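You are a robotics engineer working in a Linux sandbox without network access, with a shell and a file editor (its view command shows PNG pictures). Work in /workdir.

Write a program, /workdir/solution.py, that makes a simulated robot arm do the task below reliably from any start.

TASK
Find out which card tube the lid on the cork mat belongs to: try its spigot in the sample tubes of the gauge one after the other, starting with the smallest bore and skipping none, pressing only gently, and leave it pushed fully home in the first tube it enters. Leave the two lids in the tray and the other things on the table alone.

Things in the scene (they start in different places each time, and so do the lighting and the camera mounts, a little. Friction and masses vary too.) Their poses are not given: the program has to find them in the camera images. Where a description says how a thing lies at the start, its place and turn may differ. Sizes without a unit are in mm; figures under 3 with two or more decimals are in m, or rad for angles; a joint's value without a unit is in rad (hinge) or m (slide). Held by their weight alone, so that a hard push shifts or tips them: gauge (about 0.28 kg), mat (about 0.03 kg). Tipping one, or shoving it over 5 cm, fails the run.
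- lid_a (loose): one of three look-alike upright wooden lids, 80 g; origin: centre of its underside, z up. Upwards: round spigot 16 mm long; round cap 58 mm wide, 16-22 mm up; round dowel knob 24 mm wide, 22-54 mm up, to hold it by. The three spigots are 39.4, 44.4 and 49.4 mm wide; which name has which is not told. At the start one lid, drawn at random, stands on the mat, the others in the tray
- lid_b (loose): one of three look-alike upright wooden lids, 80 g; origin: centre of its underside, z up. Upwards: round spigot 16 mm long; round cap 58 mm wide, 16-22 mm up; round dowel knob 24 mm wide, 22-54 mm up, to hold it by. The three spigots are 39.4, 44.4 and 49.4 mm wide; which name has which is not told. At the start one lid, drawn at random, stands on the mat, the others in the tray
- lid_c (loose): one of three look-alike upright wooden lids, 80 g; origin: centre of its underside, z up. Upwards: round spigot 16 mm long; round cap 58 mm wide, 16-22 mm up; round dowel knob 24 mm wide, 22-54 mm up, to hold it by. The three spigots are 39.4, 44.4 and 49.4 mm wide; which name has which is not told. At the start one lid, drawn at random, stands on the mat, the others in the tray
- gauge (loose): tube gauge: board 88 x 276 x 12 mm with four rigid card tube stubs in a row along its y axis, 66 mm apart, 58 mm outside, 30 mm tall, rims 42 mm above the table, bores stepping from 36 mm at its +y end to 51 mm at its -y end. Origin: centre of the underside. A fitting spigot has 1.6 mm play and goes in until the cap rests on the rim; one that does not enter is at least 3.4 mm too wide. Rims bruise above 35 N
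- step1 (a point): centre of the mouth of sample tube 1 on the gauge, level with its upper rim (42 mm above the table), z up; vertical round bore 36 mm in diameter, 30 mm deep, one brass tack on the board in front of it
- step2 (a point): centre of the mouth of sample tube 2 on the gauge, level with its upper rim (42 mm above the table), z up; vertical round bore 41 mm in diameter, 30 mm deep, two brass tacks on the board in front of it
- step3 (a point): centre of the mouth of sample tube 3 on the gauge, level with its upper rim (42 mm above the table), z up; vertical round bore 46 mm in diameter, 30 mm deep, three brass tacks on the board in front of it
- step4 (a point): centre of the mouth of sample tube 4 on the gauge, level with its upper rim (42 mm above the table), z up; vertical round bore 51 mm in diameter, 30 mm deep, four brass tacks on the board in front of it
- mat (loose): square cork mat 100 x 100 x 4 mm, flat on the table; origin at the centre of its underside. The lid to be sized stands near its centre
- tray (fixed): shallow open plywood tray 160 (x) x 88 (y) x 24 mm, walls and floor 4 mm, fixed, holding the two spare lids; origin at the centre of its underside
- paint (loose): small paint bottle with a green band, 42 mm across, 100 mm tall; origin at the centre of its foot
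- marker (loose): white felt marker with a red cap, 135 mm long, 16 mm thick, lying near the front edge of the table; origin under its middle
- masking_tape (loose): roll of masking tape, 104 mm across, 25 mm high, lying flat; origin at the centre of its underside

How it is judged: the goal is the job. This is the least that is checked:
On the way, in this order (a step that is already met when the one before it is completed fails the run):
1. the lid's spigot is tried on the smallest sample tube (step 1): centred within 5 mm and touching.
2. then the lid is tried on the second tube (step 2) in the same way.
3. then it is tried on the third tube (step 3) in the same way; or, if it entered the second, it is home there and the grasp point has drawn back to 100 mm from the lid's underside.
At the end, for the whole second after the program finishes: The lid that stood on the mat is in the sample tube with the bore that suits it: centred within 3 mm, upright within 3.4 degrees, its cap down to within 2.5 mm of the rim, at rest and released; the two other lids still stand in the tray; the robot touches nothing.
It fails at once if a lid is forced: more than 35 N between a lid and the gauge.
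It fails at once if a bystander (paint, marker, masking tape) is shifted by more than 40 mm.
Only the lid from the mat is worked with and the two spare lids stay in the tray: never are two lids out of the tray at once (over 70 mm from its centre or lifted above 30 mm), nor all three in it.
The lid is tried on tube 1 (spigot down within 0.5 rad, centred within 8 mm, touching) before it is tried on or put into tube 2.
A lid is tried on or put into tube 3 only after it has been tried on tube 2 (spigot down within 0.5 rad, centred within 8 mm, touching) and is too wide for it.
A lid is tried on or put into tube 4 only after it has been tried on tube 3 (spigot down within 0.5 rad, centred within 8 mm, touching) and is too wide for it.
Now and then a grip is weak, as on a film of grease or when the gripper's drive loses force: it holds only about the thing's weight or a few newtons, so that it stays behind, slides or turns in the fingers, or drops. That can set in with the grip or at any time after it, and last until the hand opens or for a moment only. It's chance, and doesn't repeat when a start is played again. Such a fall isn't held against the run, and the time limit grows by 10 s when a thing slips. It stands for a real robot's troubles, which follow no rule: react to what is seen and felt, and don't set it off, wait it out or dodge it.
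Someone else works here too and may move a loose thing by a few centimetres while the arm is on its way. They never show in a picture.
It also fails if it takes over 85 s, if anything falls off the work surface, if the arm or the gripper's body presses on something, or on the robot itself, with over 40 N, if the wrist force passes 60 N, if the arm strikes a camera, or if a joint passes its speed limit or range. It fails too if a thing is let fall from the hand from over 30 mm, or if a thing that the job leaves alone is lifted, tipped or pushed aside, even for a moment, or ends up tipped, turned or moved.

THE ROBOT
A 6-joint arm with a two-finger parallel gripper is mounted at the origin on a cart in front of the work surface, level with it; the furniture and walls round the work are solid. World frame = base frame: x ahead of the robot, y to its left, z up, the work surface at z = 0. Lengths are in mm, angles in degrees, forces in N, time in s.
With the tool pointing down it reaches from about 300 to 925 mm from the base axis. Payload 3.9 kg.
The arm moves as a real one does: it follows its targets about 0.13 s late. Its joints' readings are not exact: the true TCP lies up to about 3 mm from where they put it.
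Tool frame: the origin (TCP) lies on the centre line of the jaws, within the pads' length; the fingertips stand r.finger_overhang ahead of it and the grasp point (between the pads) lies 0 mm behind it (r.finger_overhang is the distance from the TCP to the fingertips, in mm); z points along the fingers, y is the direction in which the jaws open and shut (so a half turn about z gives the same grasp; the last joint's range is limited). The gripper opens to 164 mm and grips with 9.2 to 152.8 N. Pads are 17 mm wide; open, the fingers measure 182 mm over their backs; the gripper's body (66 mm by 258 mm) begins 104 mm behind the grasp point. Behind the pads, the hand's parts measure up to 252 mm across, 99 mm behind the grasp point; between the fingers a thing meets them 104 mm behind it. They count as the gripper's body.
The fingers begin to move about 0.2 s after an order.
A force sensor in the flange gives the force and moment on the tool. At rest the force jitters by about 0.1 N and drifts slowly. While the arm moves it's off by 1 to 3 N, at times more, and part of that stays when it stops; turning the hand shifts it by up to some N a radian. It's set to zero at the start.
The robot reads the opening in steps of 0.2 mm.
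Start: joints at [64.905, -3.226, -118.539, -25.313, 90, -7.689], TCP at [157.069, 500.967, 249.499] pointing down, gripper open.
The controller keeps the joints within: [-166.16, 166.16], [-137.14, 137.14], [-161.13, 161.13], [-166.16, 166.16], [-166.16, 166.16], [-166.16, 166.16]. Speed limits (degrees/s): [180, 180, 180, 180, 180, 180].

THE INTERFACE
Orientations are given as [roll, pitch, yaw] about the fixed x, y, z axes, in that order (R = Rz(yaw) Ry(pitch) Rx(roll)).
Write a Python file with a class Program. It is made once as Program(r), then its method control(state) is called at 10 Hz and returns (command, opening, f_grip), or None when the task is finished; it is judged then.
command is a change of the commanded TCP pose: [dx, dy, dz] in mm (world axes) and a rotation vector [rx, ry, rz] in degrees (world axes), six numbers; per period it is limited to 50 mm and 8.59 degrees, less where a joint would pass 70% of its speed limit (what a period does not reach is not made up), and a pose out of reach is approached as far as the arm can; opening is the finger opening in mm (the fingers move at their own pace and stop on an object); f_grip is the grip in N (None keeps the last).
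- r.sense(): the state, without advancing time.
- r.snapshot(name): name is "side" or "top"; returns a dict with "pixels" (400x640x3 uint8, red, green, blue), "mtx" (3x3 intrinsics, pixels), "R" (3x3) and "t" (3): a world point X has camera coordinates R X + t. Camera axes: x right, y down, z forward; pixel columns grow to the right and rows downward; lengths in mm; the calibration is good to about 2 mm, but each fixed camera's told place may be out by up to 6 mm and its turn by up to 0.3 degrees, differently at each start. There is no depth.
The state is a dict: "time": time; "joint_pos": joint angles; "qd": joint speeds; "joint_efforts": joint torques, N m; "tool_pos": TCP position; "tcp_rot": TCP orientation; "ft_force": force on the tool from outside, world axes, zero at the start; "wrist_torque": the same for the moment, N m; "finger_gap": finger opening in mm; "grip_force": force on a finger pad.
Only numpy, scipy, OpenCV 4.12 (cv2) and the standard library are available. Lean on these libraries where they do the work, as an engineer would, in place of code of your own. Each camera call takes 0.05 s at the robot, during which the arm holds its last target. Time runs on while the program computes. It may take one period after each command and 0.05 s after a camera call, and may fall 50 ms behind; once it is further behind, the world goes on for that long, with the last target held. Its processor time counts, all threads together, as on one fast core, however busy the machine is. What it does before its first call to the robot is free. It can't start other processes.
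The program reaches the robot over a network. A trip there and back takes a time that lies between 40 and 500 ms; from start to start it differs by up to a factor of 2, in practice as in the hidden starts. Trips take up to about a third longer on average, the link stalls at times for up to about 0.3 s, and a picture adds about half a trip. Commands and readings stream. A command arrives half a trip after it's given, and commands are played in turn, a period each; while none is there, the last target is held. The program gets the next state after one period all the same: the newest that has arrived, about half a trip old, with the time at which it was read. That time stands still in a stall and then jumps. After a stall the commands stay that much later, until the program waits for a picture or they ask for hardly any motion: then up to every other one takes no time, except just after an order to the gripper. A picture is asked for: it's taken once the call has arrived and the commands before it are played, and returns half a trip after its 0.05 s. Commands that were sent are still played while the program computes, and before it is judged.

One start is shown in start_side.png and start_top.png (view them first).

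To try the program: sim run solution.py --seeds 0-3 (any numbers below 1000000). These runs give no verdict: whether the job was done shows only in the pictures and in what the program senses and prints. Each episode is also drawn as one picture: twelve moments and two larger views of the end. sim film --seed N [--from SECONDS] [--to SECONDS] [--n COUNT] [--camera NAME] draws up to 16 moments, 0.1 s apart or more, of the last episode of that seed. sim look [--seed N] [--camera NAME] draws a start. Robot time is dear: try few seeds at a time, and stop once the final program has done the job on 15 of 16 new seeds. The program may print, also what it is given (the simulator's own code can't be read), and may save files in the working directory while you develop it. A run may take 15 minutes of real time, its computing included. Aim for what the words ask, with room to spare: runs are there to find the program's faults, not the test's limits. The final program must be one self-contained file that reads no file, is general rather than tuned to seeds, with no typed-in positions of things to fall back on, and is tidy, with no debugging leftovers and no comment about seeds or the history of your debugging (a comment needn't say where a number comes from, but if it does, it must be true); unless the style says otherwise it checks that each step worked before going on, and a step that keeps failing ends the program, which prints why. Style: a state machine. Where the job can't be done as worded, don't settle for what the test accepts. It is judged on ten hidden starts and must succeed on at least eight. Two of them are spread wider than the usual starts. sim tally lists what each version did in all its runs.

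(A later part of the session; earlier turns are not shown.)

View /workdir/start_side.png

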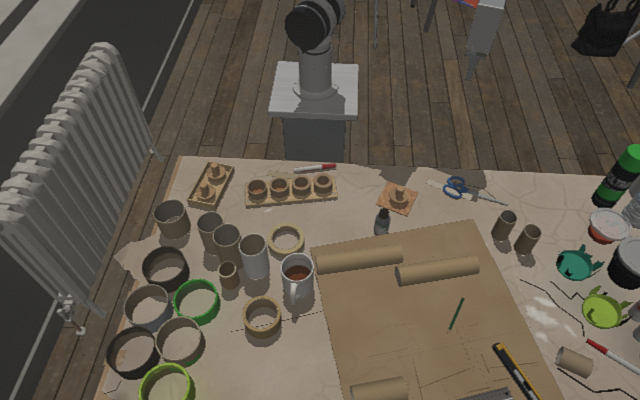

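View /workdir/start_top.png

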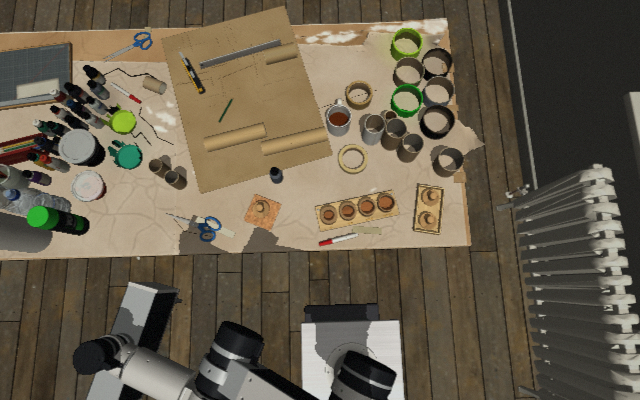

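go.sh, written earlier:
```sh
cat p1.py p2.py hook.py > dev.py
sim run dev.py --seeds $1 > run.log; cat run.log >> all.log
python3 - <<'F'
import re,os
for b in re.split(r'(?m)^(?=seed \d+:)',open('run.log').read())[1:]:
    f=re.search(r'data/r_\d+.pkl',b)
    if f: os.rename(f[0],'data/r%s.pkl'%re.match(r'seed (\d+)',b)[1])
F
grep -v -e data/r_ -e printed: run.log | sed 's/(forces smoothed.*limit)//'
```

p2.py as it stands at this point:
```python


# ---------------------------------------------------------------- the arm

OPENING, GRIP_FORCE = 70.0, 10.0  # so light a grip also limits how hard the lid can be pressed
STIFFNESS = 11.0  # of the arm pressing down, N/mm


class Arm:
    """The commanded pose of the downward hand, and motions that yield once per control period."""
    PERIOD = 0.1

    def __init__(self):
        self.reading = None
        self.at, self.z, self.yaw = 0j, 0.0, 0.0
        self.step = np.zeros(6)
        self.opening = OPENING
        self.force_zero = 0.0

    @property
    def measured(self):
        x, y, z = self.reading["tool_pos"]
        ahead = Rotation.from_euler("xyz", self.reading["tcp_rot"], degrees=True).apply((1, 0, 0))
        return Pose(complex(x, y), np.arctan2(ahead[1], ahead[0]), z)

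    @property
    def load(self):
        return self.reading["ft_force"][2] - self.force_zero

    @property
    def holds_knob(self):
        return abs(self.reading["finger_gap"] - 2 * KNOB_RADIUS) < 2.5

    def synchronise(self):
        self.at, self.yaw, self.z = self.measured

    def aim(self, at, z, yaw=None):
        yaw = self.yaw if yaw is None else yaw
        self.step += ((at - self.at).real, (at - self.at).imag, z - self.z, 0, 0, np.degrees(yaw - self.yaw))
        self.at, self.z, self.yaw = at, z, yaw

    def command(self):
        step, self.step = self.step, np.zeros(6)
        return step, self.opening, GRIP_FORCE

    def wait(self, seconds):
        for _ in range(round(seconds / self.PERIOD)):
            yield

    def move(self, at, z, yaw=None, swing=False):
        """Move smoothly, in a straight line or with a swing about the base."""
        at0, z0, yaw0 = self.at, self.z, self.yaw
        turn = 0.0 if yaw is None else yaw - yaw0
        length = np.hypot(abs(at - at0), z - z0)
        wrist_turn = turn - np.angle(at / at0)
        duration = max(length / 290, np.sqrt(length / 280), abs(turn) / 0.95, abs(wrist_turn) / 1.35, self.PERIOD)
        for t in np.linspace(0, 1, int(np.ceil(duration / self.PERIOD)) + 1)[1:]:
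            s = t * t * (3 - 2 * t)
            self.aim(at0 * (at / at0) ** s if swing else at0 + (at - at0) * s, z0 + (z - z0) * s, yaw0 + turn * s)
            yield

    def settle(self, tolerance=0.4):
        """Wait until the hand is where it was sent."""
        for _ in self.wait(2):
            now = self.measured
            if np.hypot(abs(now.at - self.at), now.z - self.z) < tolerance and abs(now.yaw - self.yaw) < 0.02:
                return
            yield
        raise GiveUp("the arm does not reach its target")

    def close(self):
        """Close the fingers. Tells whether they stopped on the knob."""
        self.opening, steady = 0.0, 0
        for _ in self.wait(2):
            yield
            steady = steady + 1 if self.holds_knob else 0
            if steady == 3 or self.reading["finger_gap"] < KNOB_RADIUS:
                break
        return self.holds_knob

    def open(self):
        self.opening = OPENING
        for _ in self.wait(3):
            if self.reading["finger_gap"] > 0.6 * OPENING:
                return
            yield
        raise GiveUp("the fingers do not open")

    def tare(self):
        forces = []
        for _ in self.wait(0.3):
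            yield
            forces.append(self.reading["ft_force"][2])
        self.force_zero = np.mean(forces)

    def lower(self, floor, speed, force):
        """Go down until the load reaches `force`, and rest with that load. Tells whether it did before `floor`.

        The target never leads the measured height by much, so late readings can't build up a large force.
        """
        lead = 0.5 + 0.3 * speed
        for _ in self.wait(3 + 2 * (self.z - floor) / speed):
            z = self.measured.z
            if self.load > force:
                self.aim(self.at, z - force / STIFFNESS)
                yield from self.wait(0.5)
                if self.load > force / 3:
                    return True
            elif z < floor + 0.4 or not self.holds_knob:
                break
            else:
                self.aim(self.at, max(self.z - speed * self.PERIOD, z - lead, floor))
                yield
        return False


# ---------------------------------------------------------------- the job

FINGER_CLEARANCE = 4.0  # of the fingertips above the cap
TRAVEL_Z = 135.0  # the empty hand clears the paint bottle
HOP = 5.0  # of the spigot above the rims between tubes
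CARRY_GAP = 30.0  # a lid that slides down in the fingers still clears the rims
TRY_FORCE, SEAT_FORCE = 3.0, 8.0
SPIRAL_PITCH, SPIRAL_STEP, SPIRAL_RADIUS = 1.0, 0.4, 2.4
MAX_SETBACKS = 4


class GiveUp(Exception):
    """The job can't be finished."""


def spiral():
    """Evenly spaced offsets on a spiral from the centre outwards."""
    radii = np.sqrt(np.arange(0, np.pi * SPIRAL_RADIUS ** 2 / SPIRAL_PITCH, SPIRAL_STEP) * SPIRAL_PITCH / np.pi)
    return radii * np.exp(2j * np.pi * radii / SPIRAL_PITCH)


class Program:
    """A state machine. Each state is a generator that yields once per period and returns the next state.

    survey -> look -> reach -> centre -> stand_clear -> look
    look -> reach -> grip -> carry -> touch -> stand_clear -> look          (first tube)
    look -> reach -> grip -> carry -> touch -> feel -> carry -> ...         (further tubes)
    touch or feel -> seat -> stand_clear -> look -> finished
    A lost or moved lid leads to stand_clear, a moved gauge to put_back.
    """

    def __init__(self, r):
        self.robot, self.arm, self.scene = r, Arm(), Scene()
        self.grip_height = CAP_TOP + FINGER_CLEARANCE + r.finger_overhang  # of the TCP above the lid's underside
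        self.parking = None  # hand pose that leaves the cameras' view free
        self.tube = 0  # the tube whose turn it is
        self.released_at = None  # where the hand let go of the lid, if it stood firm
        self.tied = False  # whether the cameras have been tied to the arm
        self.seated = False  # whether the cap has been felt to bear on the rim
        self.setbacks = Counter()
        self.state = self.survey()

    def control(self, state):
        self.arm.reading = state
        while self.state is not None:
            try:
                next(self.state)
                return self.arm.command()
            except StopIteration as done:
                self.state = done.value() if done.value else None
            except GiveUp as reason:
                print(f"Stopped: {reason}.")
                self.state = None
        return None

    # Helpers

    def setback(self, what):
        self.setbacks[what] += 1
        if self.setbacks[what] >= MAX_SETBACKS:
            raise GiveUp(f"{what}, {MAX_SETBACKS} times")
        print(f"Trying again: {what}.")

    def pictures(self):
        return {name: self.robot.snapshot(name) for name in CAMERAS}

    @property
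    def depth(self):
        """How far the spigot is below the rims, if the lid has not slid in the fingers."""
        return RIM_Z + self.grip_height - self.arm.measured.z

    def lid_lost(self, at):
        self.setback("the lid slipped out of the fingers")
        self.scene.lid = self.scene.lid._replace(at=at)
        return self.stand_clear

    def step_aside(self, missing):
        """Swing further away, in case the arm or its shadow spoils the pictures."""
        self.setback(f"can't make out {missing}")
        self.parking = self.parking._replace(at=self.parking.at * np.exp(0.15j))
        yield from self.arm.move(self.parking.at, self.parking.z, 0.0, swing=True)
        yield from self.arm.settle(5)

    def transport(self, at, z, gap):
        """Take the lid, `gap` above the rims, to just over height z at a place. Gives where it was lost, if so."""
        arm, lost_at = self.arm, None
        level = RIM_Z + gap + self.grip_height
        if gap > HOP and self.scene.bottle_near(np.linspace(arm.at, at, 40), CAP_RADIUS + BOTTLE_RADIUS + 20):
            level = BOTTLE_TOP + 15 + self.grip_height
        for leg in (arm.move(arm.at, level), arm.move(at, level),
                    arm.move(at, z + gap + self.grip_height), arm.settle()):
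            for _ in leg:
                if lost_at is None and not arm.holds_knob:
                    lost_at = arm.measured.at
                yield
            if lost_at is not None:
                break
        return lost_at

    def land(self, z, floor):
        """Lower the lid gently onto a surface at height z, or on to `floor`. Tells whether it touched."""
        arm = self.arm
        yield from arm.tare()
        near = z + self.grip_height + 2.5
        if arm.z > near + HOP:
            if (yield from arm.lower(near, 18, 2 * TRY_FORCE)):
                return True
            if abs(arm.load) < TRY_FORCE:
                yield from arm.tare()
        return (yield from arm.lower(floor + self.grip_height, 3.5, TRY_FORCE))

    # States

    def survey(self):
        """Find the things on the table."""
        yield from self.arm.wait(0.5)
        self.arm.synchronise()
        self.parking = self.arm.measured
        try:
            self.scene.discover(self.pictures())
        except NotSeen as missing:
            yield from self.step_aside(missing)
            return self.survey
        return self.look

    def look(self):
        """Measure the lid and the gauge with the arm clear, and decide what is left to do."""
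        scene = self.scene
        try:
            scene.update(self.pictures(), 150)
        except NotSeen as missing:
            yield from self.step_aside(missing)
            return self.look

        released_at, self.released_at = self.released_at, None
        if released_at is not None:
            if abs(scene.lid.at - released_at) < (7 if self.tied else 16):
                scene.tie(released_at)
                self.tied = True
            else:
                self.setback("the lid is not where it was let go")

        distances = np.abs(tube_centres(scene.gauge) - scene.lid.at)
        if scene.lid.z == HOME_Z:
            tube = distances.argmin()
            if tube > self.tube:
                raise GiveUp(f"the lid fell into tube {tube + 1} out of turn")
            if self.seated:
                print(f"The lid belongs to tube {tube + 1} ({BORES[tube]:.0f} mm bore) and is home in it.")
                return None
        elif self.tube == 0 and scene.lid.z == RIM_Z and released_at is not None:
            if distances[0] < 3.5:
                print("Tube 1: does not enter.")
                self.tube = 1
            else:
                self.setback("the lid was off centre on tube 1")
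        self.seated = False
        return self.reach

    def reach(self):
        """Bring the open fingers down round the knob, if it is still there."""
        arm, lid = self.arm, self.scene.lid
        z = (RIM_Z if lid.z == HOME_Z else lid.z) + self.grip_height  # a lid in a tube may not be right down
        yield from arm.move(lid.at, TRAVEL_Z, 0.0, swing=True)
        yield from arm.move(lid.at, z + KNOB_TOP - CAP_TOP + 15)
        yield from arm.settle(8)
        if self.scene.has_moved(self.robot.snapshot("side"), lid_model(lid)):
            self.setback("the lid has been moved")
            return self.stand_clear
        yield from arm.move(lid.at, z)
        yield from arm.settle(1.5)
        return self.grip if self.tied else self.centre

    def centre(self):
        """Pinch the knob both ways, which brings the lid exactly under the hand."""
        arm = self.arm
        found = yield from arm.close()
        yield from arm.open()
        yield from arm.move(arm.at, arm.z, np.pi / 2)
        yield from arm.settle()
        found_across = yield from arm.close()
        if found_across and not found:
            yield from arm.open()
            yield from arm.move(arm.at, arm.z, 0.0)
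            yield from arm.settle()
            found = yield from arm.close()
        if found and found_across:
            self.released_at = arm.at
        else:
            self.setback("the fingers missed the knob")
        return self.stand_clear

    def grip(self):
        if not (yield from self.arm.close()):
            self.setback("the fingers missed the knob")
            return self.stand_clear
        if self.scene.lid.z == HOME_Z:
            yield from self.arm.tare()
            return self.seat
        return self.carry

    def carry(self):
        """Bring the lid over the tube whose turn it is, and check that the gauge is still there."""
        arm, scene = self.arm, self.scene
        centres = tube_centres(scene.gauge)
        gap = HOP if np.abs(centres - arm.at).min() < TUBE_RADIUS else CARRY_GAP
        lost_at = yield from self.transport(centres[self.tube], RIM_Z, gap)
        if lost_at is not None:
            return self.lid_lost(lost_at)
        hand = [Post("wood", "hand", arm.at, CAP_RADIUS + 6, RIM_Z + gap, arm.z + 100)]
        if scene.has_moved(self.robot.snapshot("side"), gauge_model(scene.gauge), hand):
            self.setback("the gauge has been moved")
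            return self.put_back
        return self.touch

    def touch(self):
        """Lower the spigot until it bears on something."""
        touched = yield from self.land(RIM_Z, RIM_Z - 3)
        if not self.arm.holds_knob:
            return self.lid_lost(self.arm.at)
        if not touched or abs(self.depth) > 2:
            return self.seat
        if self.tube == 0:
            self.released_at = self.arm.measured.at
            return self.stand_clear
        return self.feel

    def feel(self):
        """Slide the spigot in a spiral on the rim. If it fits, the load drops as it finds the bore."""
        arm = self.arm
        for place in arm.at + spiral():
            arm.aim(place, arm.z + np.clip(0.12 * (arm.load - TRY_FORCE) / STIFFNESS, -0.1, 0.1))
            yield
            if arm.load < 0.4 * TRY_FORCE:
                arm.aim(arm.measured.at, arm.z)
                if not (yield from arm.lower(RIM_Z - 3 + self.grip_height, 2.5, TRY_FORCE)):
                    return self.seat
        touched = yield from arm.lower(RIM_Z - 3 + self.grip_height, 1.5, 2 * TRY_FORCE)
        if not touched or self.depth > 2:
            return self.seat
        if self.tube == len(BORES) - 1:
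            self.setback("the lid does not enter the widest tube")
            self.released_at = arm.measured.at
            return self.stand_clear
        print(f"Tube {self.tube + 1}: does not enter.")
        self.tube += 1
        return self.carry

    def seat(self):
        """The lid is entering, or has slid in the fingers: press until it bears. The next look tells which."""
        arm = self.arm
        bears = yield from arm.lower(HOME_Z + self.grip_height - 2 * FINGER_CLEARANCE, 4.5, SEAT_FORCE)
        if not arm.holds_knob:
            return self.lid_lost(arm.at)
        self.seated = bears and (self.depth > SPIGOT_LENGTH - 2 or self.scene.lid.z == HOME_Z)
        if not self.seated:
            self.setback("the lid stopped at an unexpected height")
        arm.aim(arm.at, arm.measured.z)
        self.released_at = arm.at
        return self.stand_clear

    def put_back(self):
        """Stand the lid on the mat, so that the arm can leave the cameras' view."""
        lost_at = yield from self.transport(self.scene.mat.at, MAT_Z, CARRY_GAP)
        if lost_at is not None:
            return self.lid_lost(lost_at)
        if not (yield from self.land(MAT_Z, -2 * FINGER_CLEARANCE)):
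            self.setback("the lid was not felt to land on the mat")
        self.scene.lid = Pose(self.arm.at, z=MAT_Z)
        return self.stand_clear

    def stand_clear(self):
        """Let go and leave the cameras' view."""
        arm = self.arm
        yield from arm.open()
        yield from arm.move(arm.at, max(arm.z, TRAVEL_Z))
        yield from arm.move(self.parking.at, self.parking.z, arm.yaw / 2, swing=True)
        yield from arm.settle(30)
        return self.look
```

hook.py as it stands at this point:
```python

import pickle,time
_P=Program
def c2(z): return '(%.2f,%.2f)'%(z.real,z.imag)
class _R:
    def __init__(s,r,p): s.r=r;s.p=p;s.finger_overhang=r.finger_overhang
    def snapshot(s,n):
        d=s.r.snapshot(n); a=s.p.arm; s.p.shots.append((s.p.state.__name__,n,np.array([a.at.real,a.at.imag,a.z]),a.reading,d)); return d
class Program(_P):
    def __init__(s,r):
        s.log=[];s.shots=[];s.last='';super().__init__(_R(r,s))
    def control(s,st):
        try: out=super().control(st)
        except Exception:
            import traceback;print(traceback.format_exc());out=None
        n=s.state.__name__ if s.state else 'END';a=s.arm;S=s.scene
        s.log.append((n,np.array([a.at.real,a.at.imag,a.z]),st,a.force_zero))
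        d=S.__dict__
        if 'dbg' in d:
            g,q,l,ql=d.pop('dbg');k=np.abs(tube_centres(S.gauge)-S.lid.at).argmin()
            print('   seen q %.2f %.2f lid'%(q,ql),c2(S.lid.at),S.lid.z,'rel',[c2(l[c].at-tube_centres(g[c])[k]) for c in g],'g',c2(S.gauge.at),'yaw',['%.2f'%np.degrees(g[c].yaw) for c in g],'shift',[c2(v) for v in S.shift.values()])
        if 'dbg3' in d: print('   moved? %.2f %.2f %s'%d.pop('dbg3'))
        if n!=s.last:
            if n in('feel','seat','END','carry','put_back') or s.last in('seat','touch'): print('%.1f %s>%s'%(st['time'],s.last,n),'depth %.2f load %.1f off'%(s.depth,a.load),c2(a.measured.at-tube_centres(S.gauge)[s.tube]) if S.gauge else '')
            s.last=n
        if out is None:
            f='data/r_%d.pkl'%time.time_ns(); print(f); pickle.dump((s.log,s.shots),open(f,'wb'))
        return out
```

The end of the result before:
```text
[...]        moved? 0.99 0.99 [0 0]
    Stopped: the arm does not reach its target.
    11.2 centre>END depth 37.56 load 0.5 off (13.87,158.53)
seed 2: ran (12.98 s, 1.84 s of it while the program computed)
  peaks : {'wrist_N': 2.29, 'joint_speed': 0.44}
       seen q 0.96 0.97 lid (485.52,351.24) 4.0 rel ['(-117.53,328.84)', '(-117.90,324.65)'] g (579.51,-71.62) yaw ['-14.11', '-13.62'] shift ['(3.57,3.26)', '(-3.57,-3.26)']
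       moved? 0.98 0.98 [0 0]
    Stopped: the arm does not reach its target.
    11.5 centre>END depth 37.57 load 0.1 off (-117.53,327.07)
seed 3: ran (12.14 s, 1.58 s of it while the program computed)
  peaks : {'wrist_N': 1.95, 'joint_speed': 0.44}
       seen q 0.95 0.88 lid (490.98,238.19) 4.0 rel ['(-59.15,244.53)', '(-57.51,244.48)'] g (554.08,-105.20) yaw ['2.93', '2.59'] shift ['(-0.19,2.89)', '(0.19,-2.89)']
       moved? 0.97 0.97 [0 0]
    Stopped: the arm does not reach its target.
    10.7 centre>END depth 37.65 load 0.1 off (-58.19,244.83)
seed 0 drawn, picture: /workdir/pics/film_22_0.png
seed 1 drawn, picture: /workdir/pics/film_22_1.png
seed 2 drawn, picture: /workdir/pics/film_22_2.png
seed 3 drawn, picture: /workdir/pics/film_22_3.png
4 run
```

```bash
cd /workdir; cat > ed.py <<'E'
class Ed:
    def __init__(s,f): s.f=f; s.s=open(f).read()
    def rep(s,a,b):
        assert s.s.count(a)==1,(s.s.count(a),a)
        s.s=s.s.replace(a,b); open(s.f,'w').write(s.s)
    def span(s,a,b,new):
        i=s.s.index(a); j=s.s.index(b,i); s.s=s.s[:i]+new+s.s[j:]; open(s.f,'w').write(s.s)
E
cat > lg.py <<'E'
import pickle,numpy as np,sys
np.set_printoptions(precision=2,suppress=True,linewidth=200,floatmode='fixed')
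log,_=pickle.load(open(f'data/r{sys.argv[1]}.pkl','rb'))
for tag,p,s,z in log[::int(sys.argv[4]) if len(sys.argv)>4 else 1]:
    if float(sys.argv[2])<=s['time']<=float(sys.argv[3]): print(tag,'%.2f'%s['time'],s['tool_pos'],p-s['tool_pos'],s['ft_force']-[0,0,z],'%.1f %.1f'%(s['finger_gap'],s['grip_force']))
E
python3 lg.py 0 0 11 6
python3 - <<'E'
from ed import Ed
e=Ed('p2.py')
e.span('    @property\n    def measured','    @property\n    def load','''    @property
    def measured(self):
        """The hand's pose as read, less the servo's standing error."""
        x, y, z = self.reading["tool_pos"] - self.standing_error
        ahead = Rotation.from_euler("xyz", self.reading["tcp_rot"], degrees=True).apply((1, 0, 0))
        return Pose(complex(x, y), np.arctan2(ahead[1], ahead[0]), z)

''')
e.rep("        self.force_zero = 0.0\n","        self.force_zero = 0.0\n        self.standing_error = np.zeros(3)\n")
e.span('    def settle','    def close','''    def arrive(self, tolerance):
        """Wait until the hand is within `tolerance` of where it was sent."""
        for _ in self.wait(3):
            now = self.measured
            if np.hypot(abs(now.at - self.at), now.z - self.z) < tolerance and abs(now.yaw - self.yaw) < 0.05:
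                return
            yield
        raise GiveUp("the arm does not reach its target")

    def settle(self):
        """Wait until the hand rests at its target, then zero the load and the standing error."""
        yield from self.arrive(1.5)
        yield
        readings = {}
        while len(readings) < 3:
            yield
            readings[self.reading["time"]] = self.reading["ft_force"][2]
        self.force_zero = np.mean(list(readings.values()))
        self.standing_error = self.reading["tool_pos"] - (self.at.real, self.at.imag, self.z)

''')
e.span('    def tare','    def lower','')
for a in('5','8','1.5','30'): e.rep('settle(%s)'%a,'arrive(%s)'%a)
e.rep("self.grip_height), arm.settle()):","self.grip_height), arm.arrive(3)):")
e.s=e.s.replace("arm.settle()","arm.arrive(1.5)").replace("arm.tare()","arm.settle()")
e.rep('''            if abs(arm.load) < TRY_FORCE:
                yield from arm.settle()
''','''            yield from arm.wait(0.2)
            if arm.load < TRY_FORCE:
                yield from arm.settle()
''')
E
bash go.sh 0-1
```

```text
survey 0.00 [156.92 500.61 249.06] [-156.92 -500.61 -249.06] [0.00 0.00 0.00] 164.1 0.0
reach 3.14 [156.90 500.58 249.03] [16.72  1.87 -6.28] [ 0.29  0.00 -0.05] 70.1 0.0
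reach 3.74 [239.27 505.41 219.33] [113.88 -12.27 -39.44] [ 0.56 -0.96  0.22] 70.1 0.0
reach 4.33 [436.68 471.23 152.60] [ 54.10 -20.34 -17.60] [ 6.76 -5.56 -0.49] 70.1 0.0
reach 4.94 [491.24 451.92 109.67] [ -0.46  -1.03 -21.67] [ 6.67 -6.81  0.23] 70.1 0.0
reach 5.76 [491.32 451.50  73.79] [ -0.54  -0.61 -32.79] [ 6.52 -7.06  0.91] 70.1 0.0
centre 6.35 [491.18 451.37  41.75] [-0.40 -0.48 -0.75] [ 6.75 -6.80  0.14] 70.1 0.0
centre 6.96 [491.03 451.26  41.48] [-0.25 -0.37 -0.48] [ 6.57 -6.51 -0.04] 23.7 10.0
centre 7.56 [491.03 451.23  41.39] [-0.25 -0.34 -0.39] [ 6.83 -6.93 -0.05] 44.7 0.0
centre 8.14 [491.04 451.21  41.43] [-0.26 -0.32 -0.43] [ 5.76 -5.70  0.53] 70.1 0.0
centre 8.76 [491.01 451.16  41.38] [-0.23 -0.27 -0.38] [ 3.39 -0.56  0.05] 70.1 0.0
centre 9.36 [491.03 451.18  41.38] [-0.25 -0.29 -0.38] [-1.86  0.83 -0.12] 70.1 0.0
centre 9.94 [491.03 451.16  41.36] [-0.25 -0.27 -0.36] [-2.58 -0.13  0.01] 70.1 0.0
centre 10.56 [491.01 451.20  41.38] [-0.23 -0.31 -0.38] [-2.96 -0.12  0.35] 70.1 0.0
seed 0: ran (34.65 s, 3.55 s of it while the program computed)
  peaks : {'wrist_N': 9.18, 'joint_speed': 0.46}
       seen q 0.93 0.94 lid (490.78,450.89) 4.0 rel ['(-17.63,291.67)', '(-19.70,291.42)'] g (480.86,64.56) yaw ['-16.92', '-16.64'] shift ['(-3.95,1.27)', '(3.95,-1.27)']
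       moved? 0.95 0.95 [0 0]
       seen q 0.93 0.94 lid (490.78,450.89) 4.0 rel ['(-17.65,293.34)', '(-19.53,292.85)'] g (480.80,63.01) yaw ['-16.91', '-16.64'] shift ['(-4.51,-0.14)', '(4.38,-2.99)']
       moved? 0.95 0.95 [0 0]
    18.0 grip>carry depth 37.50 load -0.1 off (-18.29,293.40)
       moved? 0.99 0.99 [0 0]
    24.8 touch>stand_clear depth 0.29 load 9.7 off (0.74,0.09)
    Trying again: can't make out an upright lid.
    Trying again: can't make out an upright lid.
    Trying again: can't make out an upright lid.
    Stopped: can't make out an upright lid, 4 times.
    32.6 look>END depth -170.18 load 1.5 off (-582.89,361.81)
seed 1: stopped at 85.00 s: out of time (85.0 s, 4.74 s of it while the program computed)
  peaks : {'wrist_N': 17.56, 'joint_speed': 0.5}
       seen q 0.96 0.87 lid (467.23,354.25) 4.0 rel ['(14.23,158.38)', '(13.08,157.94)'] g (479.81,100.63) yaw ['15.40', '15.34'] shift ['(2.29,-4.43)', '(-2.29,4.43)']
       moved? 0.99 0.99 [0 0]
       seen q 0.96 0.88 lid (467.23,354.25) 4.0 rel ['(11.76,161.43)', '(10.17,161.36)'] g (482.50,97.39) yaw ['15.40', '15.34'] shift ['(4.04,-6.86)', '(1.34,0.39)']
       moved? 0.99 0.99 [0 0]
    17.9 grip>carry depth 37.50 load 0.6 off (11.21,161.78)
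       moved? 0.99 0.99 [0 0]
    24.4 touch>stand_clear depth 0.23 load 6.7 off (0.82,0.20)
    Tube 1: does not enter.
       seen q 0.93 0.87 lid (457.09,193.05) 42.0 rel ['(2.31,-0.33)', '(1.71,-0.10)'] g (481.42,97.83) yaw ['15.46', '15.41'] shift ['(3.79,-6.56)', '(-0.31,0.35)']
       moved? 0.98 0.98 [0 1]
    32.3 grip>carry depth -0.02 load 1.0 off (-15.53,63.46)
       moved? 0.93 0.93 [0 0]
    36.2 touch>feel depth 0.05 load 10.0 off (0.81,0.04)
    Tube 2: does not enter.
    44.1 feel>carry depth 0.06 load 9.2 off (-18.78,65.24)
       moved? 0.92 0.92 [0 0]
    48.0 touch>feel depth 0.05 load 8.1 off (0.84,-0.08)
    Tube 3: does not enter.
    55.0 feel>carry depth 0.15 load 9.3 off (-18.84,65.16)
       moved? 0.91 0.91 [0 0]
    59.1 touch>feel depth 0.56 load 6.5 off (0.66,-0.03)
    64.7 feel>seat depth 2.74 load 0.3 off (1.43,-0.42)
    68.5 seat>stand_clear depth 16.04 load 10.0 off (2.74,-0.53)
    Trying again: the lid is not where it was let go.
       seen q 0.83 0.80 lid (476.86,190.16) 42.0 rel ['(22.53,-2.51)', '(20.18,-3.24)'] g (481.77,97.58) yaw ['15.45', '15.32'] shift ['(3.79,-6.56)', '(-0.31,0.35)']
       moved? 0.98 0.98 [0 0]
    Trying again: the fingers missed the knob.
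       seen q 0.84 0.79 lid (476.67,190.15) 42.0 rel ['(22.15,-2.58)', '(20.05,-3.07)'] g (481.84,97.52) yaw ['15.45', '15.33'] shift ['(3.79,-6.56)', '(-0.31,0.35)']
       moved? 0.98 0.98 [0 0]
    Trying again: the fingers missed the knob.
seed 0 drawn, picture: /workdir/pics/film_24_0.png
seed 1 drawn, picture: /workdir/pics/film_24_1.png
2 run
```

```bash
cd /workdir; python3 lg.py 1 20.5 24.4 2; echo; python3 lg.py 1 33.5 44.2 2; echo; python3 lg.py 1 58 68.6
```

```bash
cd /workdir; python3 lg.py 0 21 25.6; python3 - <<'E'
import pickle,numpy as np
np.set_printoptions(precision=2,suppress=True,linewidth=200,floatmode='fixed')
for f in 'e1_0','e1_1':
  log,_=pickle.load(open(f'data/{f}.pkl','rb'))
  for i in range(150,len(log)-1):
    tag,p,s=log[i]
    if log[i+1][1][2]>p[2]+.1 and s['ft_force'][2]>3 and log[i-1][1][2]==p[2]: print(tag,p,s['tool_pos']-p,s['ft_force'])
E
```

```text
touch 21.02 [509.65 158.26 105.24] [-0.28 -0.47 -6.31] [ 6.33 -6.60  0.22] 23.7 10.0
touch 21.12 [509.59 158.21 103.51] [-0.22 -0.42 -6.31] [ 6.44 -6.92  0.28] 23.7 10.0
touch 21.23 [509.60 158.17 101.71] [-0.23 -0.38 -6.31] [ 6.92 -7.02  0.56] 23.7 10.0
touch 21.32 [509.61 158.17 100.24] [-0.24 -0.38 -6.31] [ 6.11 -6.21 -0.26] 23.7 10.0
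touch 21.43 [509.55 158.15  98.28] [-0.18 -0.36 -6.15] [ 7.05 -6.35  0.16] 23.7 10.0
touch 21.53 [509.61 158.15  96.41] [-0.24 -0.36 -6.08] [ 6.28 -6.49  0.03] 23.7 10.0
touch 21.63 [509.62 158.19  94.85] [-0.25 -0.40 -6.31] [ 6.72 -7.09 -0.42] 23.7 10.0
touch 21.71 [509.58 158.17  93.52] [-0.21 -0.38 -6.31] [ 6.49 -6.88 -0.22] 23.7 10.0
touch 21.83 [509.59 158.18  91.29] [-0.22 -0.39 -5.88] [ 6.83 -6.56  0.53] 23.7 10.0
touch 21.92 [509.58 158.17  89.82] [-0.21 -0.38 -6.21] [ 6.45 -6.99  0.88] 23.7 10.0
touch 22.03 [509.56 158.16  87.98] [-0.19 -0.36 -6.17] [ 6.46 -6.70  0.65] 23.7 10.0
touch 22.13 [509.56 158.17  86.34] [-0.19 -0.38 -4.84] [ 6.48 -7.06  0.12] 23.7 10.0
touch 22.15 [509.62 158.17  86.08] [-0.25 -0.37 -4.58] [ 6.33 -6.80 -0.05] 23.7 10.0
touch 22.15 [509.62 158.17  86.08] [-0.25 -0.37 -4.58] [ 6.33 -6.80 -0.05] 23.7 10.0
touch 22.43 [509.54 158.13  82.36] [-0.17 -0.34 -0.86] [ 6.87 -6.46  0.40] 23.7 10.0
touch 22.52 [509.59 158.13  82.19] [-0.22 -0.34 -0.69] [ 6.57 -6.35  0.45] 23.7 10.0
touch 22.62 [509.62 158.12  82.03] [-0.25 -0.33 -0.53] [ 6.81 -7.01  0.17] 23.7 10.0
touch 22.73 [509.59 158.13  81.96] [-0.22 -0.34 -0.46] [ 6.48 -6.51  0.13] 23.7 10.0
touch 22.82 [509.61 158.13  81.97] [-0.24 -0.34 -0.47] [ 6.92 -6.54 -0.24] 23.7 10.0
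touch 22.93 [509.63 158.14  81.97] [-0.26 -0.34 -0.47] [ 6.67 -6.64  0.01] 23.7 10.0
touch 23.03 [509.61 158.09  81.94] [-0.24 -0.30 -0.44] [ 6.59 -6.84  0.18] 23.7 10.0
touch 23.11 [509.57 158.10  81.89] [-0.20 -0.31 -0.74] [ 6.75 -6.90  0.04] 23.7 10.0
touch 23.23 [509.59 158.13  81.94] [-0.22 -0.34 -1.14] [ 6.68 -7.04  0.25] 23.7 10.0
touch 23.32 [509.59 158.10  81.93] [-0.22 -0.31 -1.48] [ 6.72 -6.76  0.10] 23.7 10.0
touch 23.42 [509.62 158.12  81.86] [-0.25 -0.33 -1.76] [ 6.70 -6.72  0.23] 23.7 10.0
touch 23.52 [509.58 158.09  81.58] [-0.21 -0.30 -1.83] [ 6.45 -6.52  0.13] 23.7 10.0
touch 23.62 [509.56 158.10  81.18] [-0.19 -0.30 -1.78] [ 6.77 -7.32 -0.18] 23.7 10.0
touch 23.73 [509.61 158.11  80.84] [-0.24 -0.31 -1.79] [ 6.39 -7.41  0.09] 23.7 10.0
touch 23.81 [509.62 158.12  80.61] [-0.24 -0.33 -1.91] [ 6.44 -7.12  0.14] 23.7 10.0
touch 23.93 [509.62 158.11  80.20] [-0.25 -0.32 -1.85] [ 6.65 -7.28 -0.25] 23.7 10.0
touch 24.03 [509.60 158.13  79.79] [-0.23 -0.34 -1.79] [ 6.58 -7.38 -0.38] 23.7 10.0
touch 24.06 [509.59 158.10  79.69] [-0.22 -0.31 -1.94] [ 6.61 -7.19 -0.53] 23.7 10.0
touch 24.06 [509.59 158.10  79.69] [-0.22 -0.31 -1.94] [ 6.61 -7.19 -0.53] 23.7 10.0
touch 24.32 [509.86 158.14  79.14] [-0.49 -0.35 -0.67] [ 5.86 -7.27  3.21] 23.7 10.0
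touch 24.43 [509.92 158.18  79.11] [-0.55 -0.39 -0.63] [ 5.61 -7.75  5.45] 23.7 10.0
touch 24.50 [510.06 158.17  79.12] [-0.69 -0.37 -0.64] [ 4.50 -7.91  7.59] 23.7 10.0
touch 24.62 [510.31 158.20  79.11] [-0.94 -0.41 -0.63] [ 4.26 -7.10  9.18] 23.7 10.0
touch 24.73 [510.28 158.24  79.10] [-0.91 -0.44 -0.62] [ 3.85 -7.23  9.06] 23.7 10.0
stand_clear 24.82 [510.31 158.20  79.10] [-0.94 -0.41 -0.62] [ 4.43 -7.29  9.69] 23.7 10.0
stand_clear 24.93 [510.32 158.22  79.10] [-0.95 -0.43 -0.62] [ 4.76 -7.09 10.00] 23.7 10.0
stand_clear 25.02 [510.31 158.18  79.08] [-0.94 -0.39 -0.60] [ 5.03 -7.16  9.97] 23.7 10.0
stand_clear 25.13 [510.27 158.20  79.07] [-0.90 -0.41 -0.59] [ 5.00 -7.06  9.98] 23.7 10.0
stand_clear 25.22 [509.79 158.12  78.68] [-0.42 -0.33 -0.20] [ 6.41 -7.25  0.70] 28.9 0.0
stand_clear 25.33 [509.57 158.12  78.53] [-0.20 -0.33  5.83] [ 6.33 -6.80  0.71] 44.7 0.0
stand_clear 25.42 [509.47 158.11  78.45] [-0.10 -0.32 19.93] [ 6.69 -6.91  0.96] 57.1 0.0
stand_clear 25.53 [509.14 158.01  78.78] [ 0.24 -0.22 36.32] [ 6.68 -7.05  0.56] 68.6 0.0
press0 [525.04 155.64  77.60] [0.95 0.45 1.30] [ 3.86 -7.19  9.15]
press1 [506.18  92.39  77.40] [1.10 0.39 1.40] [ 3.16 -7.76 10.64]
o0 [508.68  92.39  77.40] [1.13 0.39 1.43] [ 3.66 -7.34 10.96]
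o1 [503.68  92.39  77.40] [1.14 0.39 1.44] [ 3.44 -6.98 10.73]
o2 [506.18  94.89  77.60] [0.92 0.36 1.23] [ 3.55 -7.08  8.96]
o3 [506.18  89.89  77.60] [0.95 0.38 1.25] [ 3.47 -7.28  9.01]
press0 [451.18 193.79  77.80] [1.00 0.59 1.32] [-9.50 -1.31  9.99]
press1 [468.63 130.14  77.80] [1.02 0.48 1.29] [-9.31 -0.14 10.24]
o0 [471.13 130.14  77.80] [1.02 0.44 1.33] [-9.61  0.14 10.20]
o1 [466.13 130.14  77.80] [0.99 0.47 1.30] [-9.85 -0.50 10.67]
o2 [468.63 132.64  77.60] [1.15 0.52 1.46] [-10.44  -0.35  12.08]
o3 [468.63 127.64  77.80] [1.01 0.45 1.33] [-9.50 -0.13  9.75]
```

```bash
cd /workdir; python3 - <<'E'
from ed import Ed
e=Ed('p2.py')
e.rep('''OPENING, GRIP_FORCE = 70.0, 10.0  # so light a grip also limits how hard the lid can be pressed
''','''OPENING = 70.0
LIGHT_GRIP = 10.0  # lets the lid slide, and so spares the rims, in a quick descent
FIRM_GRIP = 25.0  # keeps the lid upright when it bears on one edge
''')
e.rep("        self.opening = OPENING\n        self.force_zero","        self.opening, self.grip_force = OPENING, LIGHT_GRIP\n        self.force_zero")
e.rep("self.opening, GRIP_FORCE","self.opening, self.grip_force")
e.rep('''    def close(self):
        """Close the fingers. Tells whether they stopped on the knob."""
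        self.opening, steady = 0.0, 0''','''    def close(self, force=LIGHT_GRIP):
        """Close the fingers. Tells whether they stopped on the knob."""
        self.opening, self.grip_force, steady = 0.0, force, 0''')
e.rep("(yield from self.arm.close()):","(yield from self.arm.close(FIRM_GRIP if self.over_gauge else LIGHT_GRIP)):")
e.rep("np.abs(centres - arm.at).min() < TUBE_RADIUS else","self.over_gauge else")
e.rep('''    def lid_lost''','''    @property
    def over_gauge(self):
        return np.abs(tube_centres(self.scene.gauge) - self.arm.at).min() < BOARD_HALF[0]

    def lid_lost''')
e.rep('''        arm = self.arm
        yield from arm.open()
        yield from arm.move(arm.at, max''','''        arm = self.arm
        if arm.holds_knob:
            self.scene.lid = Pose(arm.at, z=arm.z - self.grip_height)
        yield from arm.open()
        yield from arm.move(arm.at, max''')
e.rep("        self.scene.lid = Pose(self.arm.at, z=MAT_Z)\n","")
e.rep("self.released_at = self.arm.measured.at","self.released_at = self.arm.at")
e.rep("self.released_at = arm.measured.at","self.released_at = arm.at")
e.rep("scene.update(self.pictures(), 150)","scene.update(self.pictures(), 150 if self.released_at is None else 20)")
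e=Ed('hook.py')
e.rep("        if out is None:\n","        if st['time']>84.4 and not s.__dict__.get('dumped') or out is None:\n            s.dumped=True\n")
E
sed -i "s/f=re.search(r'data\/r_\\\\d+.pkl',b)/f=re.findall(r'data\/r_\\\\d+.pkl',b)[-1:]/" go.sh; grep findall go.sh; bash go.sh 0-1
```

```text
    f=re.findall(r'data/r_\d+.pkl',b)[-1:]
seed 0: ran (72.33 s, 4.04 s of it while the program computed)
  peaks : {'wrist_N': 22.24, 'joint_speed': 0.46}
       seen q 0.93 0.94 lid (490.77,450.91) 4.0 rel ['(-17.63,291.71)', '(-19.72,291.44)'] g (480.86,64.55) yaw ['-16.92', '-16.64'] shift ['(-3.95,1.27)', '(3.95,-1.27)']
       moved? 0.95 0.95 [0 0]
       seen q 0.93 0.95 lid (490.77,450.91) 4.0 rel ['(-17.66,293.41)', '(-19.56,292.91)'] g (480.81,62.97) yaw ['-16.92', '-16.64'] shift ['(-4.53,-0.16)', '(4.41,-3.02)']
       moved? 0.95 0.95 [0 0]
    17.7 grip>carry depth 37.51 load 0.2 off (-18.35,293.55)
       moved? 0.98 0.98 [0 0]
    24.8 touch>stand_clear depth 0.37 load 7.4 off (0.97,0.13)
    Tube 1: does not enter.
       seen q 0.94 0.94 lid (509.39,157.76) 42.0 rel ['(1.60,0.71)', '(-0.09,-0.59)'] g (480.06,62.91) yaw ['-16.93', '-16.62'] shift ['(-5.28,-0.55)', '(3.76,-2.85)']
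       moved? 0.97 0.97 [0 0]
    33.1 grip>carry depth -0.03 load 1.4 off (19.84,63.26)
       moved? 0.90 0.90 [0 0]
    37.5 touch>seat depth 2.79 load 1.7 off (-0.01,-0.01)
    Trying again: the lid stopped at an unexpected height.
    38.4 seat>stand_clear depth 2.96 load 12.2 off (1.39,0.08)
    Trying again: the lid is not where it was let go.
       seen q 0.92 0.86 lid (489.60,111.21) 42.0 rel ['(0.73,17.33)', '(-0.87,16.09)'] g (480.16,62.90) yaw ['-16.89', '-16.64'] shift ['(-5.28,-0.55)', '(3.76,-2.85)']
       moved? 0.97 0.97 [0 0]
    46.7 grip>carry depth 0.00 load 0.5 off (-0.07,16.75)
       moved? 0.97 0.97 [0 0]
    50.5 touch>feel depth 0.08 load 7.7 off (0.82,-0.04)
    Tube 2: does not enter.
    58.4 feel>carry depth 0.13 load 9.4 off (17.48,64.91)
       moved? 0.89 0.89 [0 0]
    62.6 touch>seat depth 2.74 load 0.6 off (-0.00,0.07)
    66.6 seat>stand_clear depth 16.19 load 11.2 off (1.30,-0.05)
    The lid belongs to tube 3 (46 mm bore) and is home in it.
       seen q 0.92 0.91 lid (470.64,31.31) 26.0 rel ['(1.38,0.04)', '(-0.46,0.33)'] g (479.65,62.73) yaw ['-16.83', '-16.52'] shift ['(-5.82,-0.10)', '(2.61,-3.35)']
    69.9 stand_clear>END depth -166.56 load 1.8 off (-297.55,462.45)
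seed 1: ran (77.83 s, 5.22 s of it while the program computed)
  peaks : {'wrist_N': 19.15, 'joint_speed': 0.5}
       seen q 0.96 0.87 lid (467.20,354.25) 4.0 rel ['(14.25,158.36)', '(13.00,157.96)'] g (479.81,100.63) yaw ['15.40', '15.34'] shift ['(2.29,-4.43)', '(-2.29,4.43)']
       moved? 0.99 0.99 [0 0]
       seen q 0.96 0.88 lid (467.20,354.25) 4.0 rel ['(11.68,161.44)', '(9.98,161.44)'] g (482.61,97.35) yaw ['15.40', '15.34'] shift ['(4.08,-6.87)', '(1.50,0.31)']
       moved? 0.99 0.99 [0 0]
    18.9 grip>carry depth 37.48 load 0.7 off (11.11,161.82)
       moved? 0.99 0.99 [0 0]
    25.4 touch>stand_clear depth 0.24 load 7.2 off (0.81,0.17)
    Tube 1: does not enter.
       seen q 0.93 0.87 lid (456.37,192.81) 42.0 rel ['(2.26,-0.21)', '(1.72,-0.37)'] g (480.72,97.66) yaw ['15.46', '15.41'] shift ['(3.05,-6.87)', '(-1.21,0.47)']
       moved? 0.98 0.98 [0 1]
    33.4 grip>carry depth 0.03 load 1.1 off (-15.62,63.34)
       moved? 0.93 0.93 [0 0]
    37.4 touch>feel depth 0.01 load 7.9 off (0.82,0.00)
    Tube 2: does not enter.
    46.1 feel>carry depth 0.05 load 11.5 off (-19.15,65.51)
       moved? 0.92 0.92 [0 0]
    50.2 touch>feel depth 0.02 load 7.7 off (0.85,0.07)
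    Tube 3: does not enter.
    58.0 feel>carry depth 0.12 load 12.0 off (-19.00,65.45)
       moved? 0.91 0.91 [0 0]
    62.1 touch>feel depth 0.53 load 7.8 off (0.54,-0.04)
    67.8 feel>seat depth 2.63 load 0.3 off (0.98,-0.82)
    71.6 seat>stand_clear depth 16.02 load 9.6 off (2.36,-0.92)
    The lid belongs to tube 4 (51 mm bore) and is home in it.
       seen q 0.94 0.94 lid (508.03,1.43) 26.0 rel ['(0.14,0.06)', '(-0.16,-0.31)'] g (481.82,97.02) yaw ['15.46', '15.25'] shift ['(3.88,-7.59)', '(0.37,0.15)']
    75.1 stand_clear>END depth -166.65 load 0.5 off (-335.10,493.00)
seed 0 drawn, picture: /workdir/pics/film_26_0.png
seed 1 drawn, picture: /workdir/pics/film_26_1.png
2 run
```

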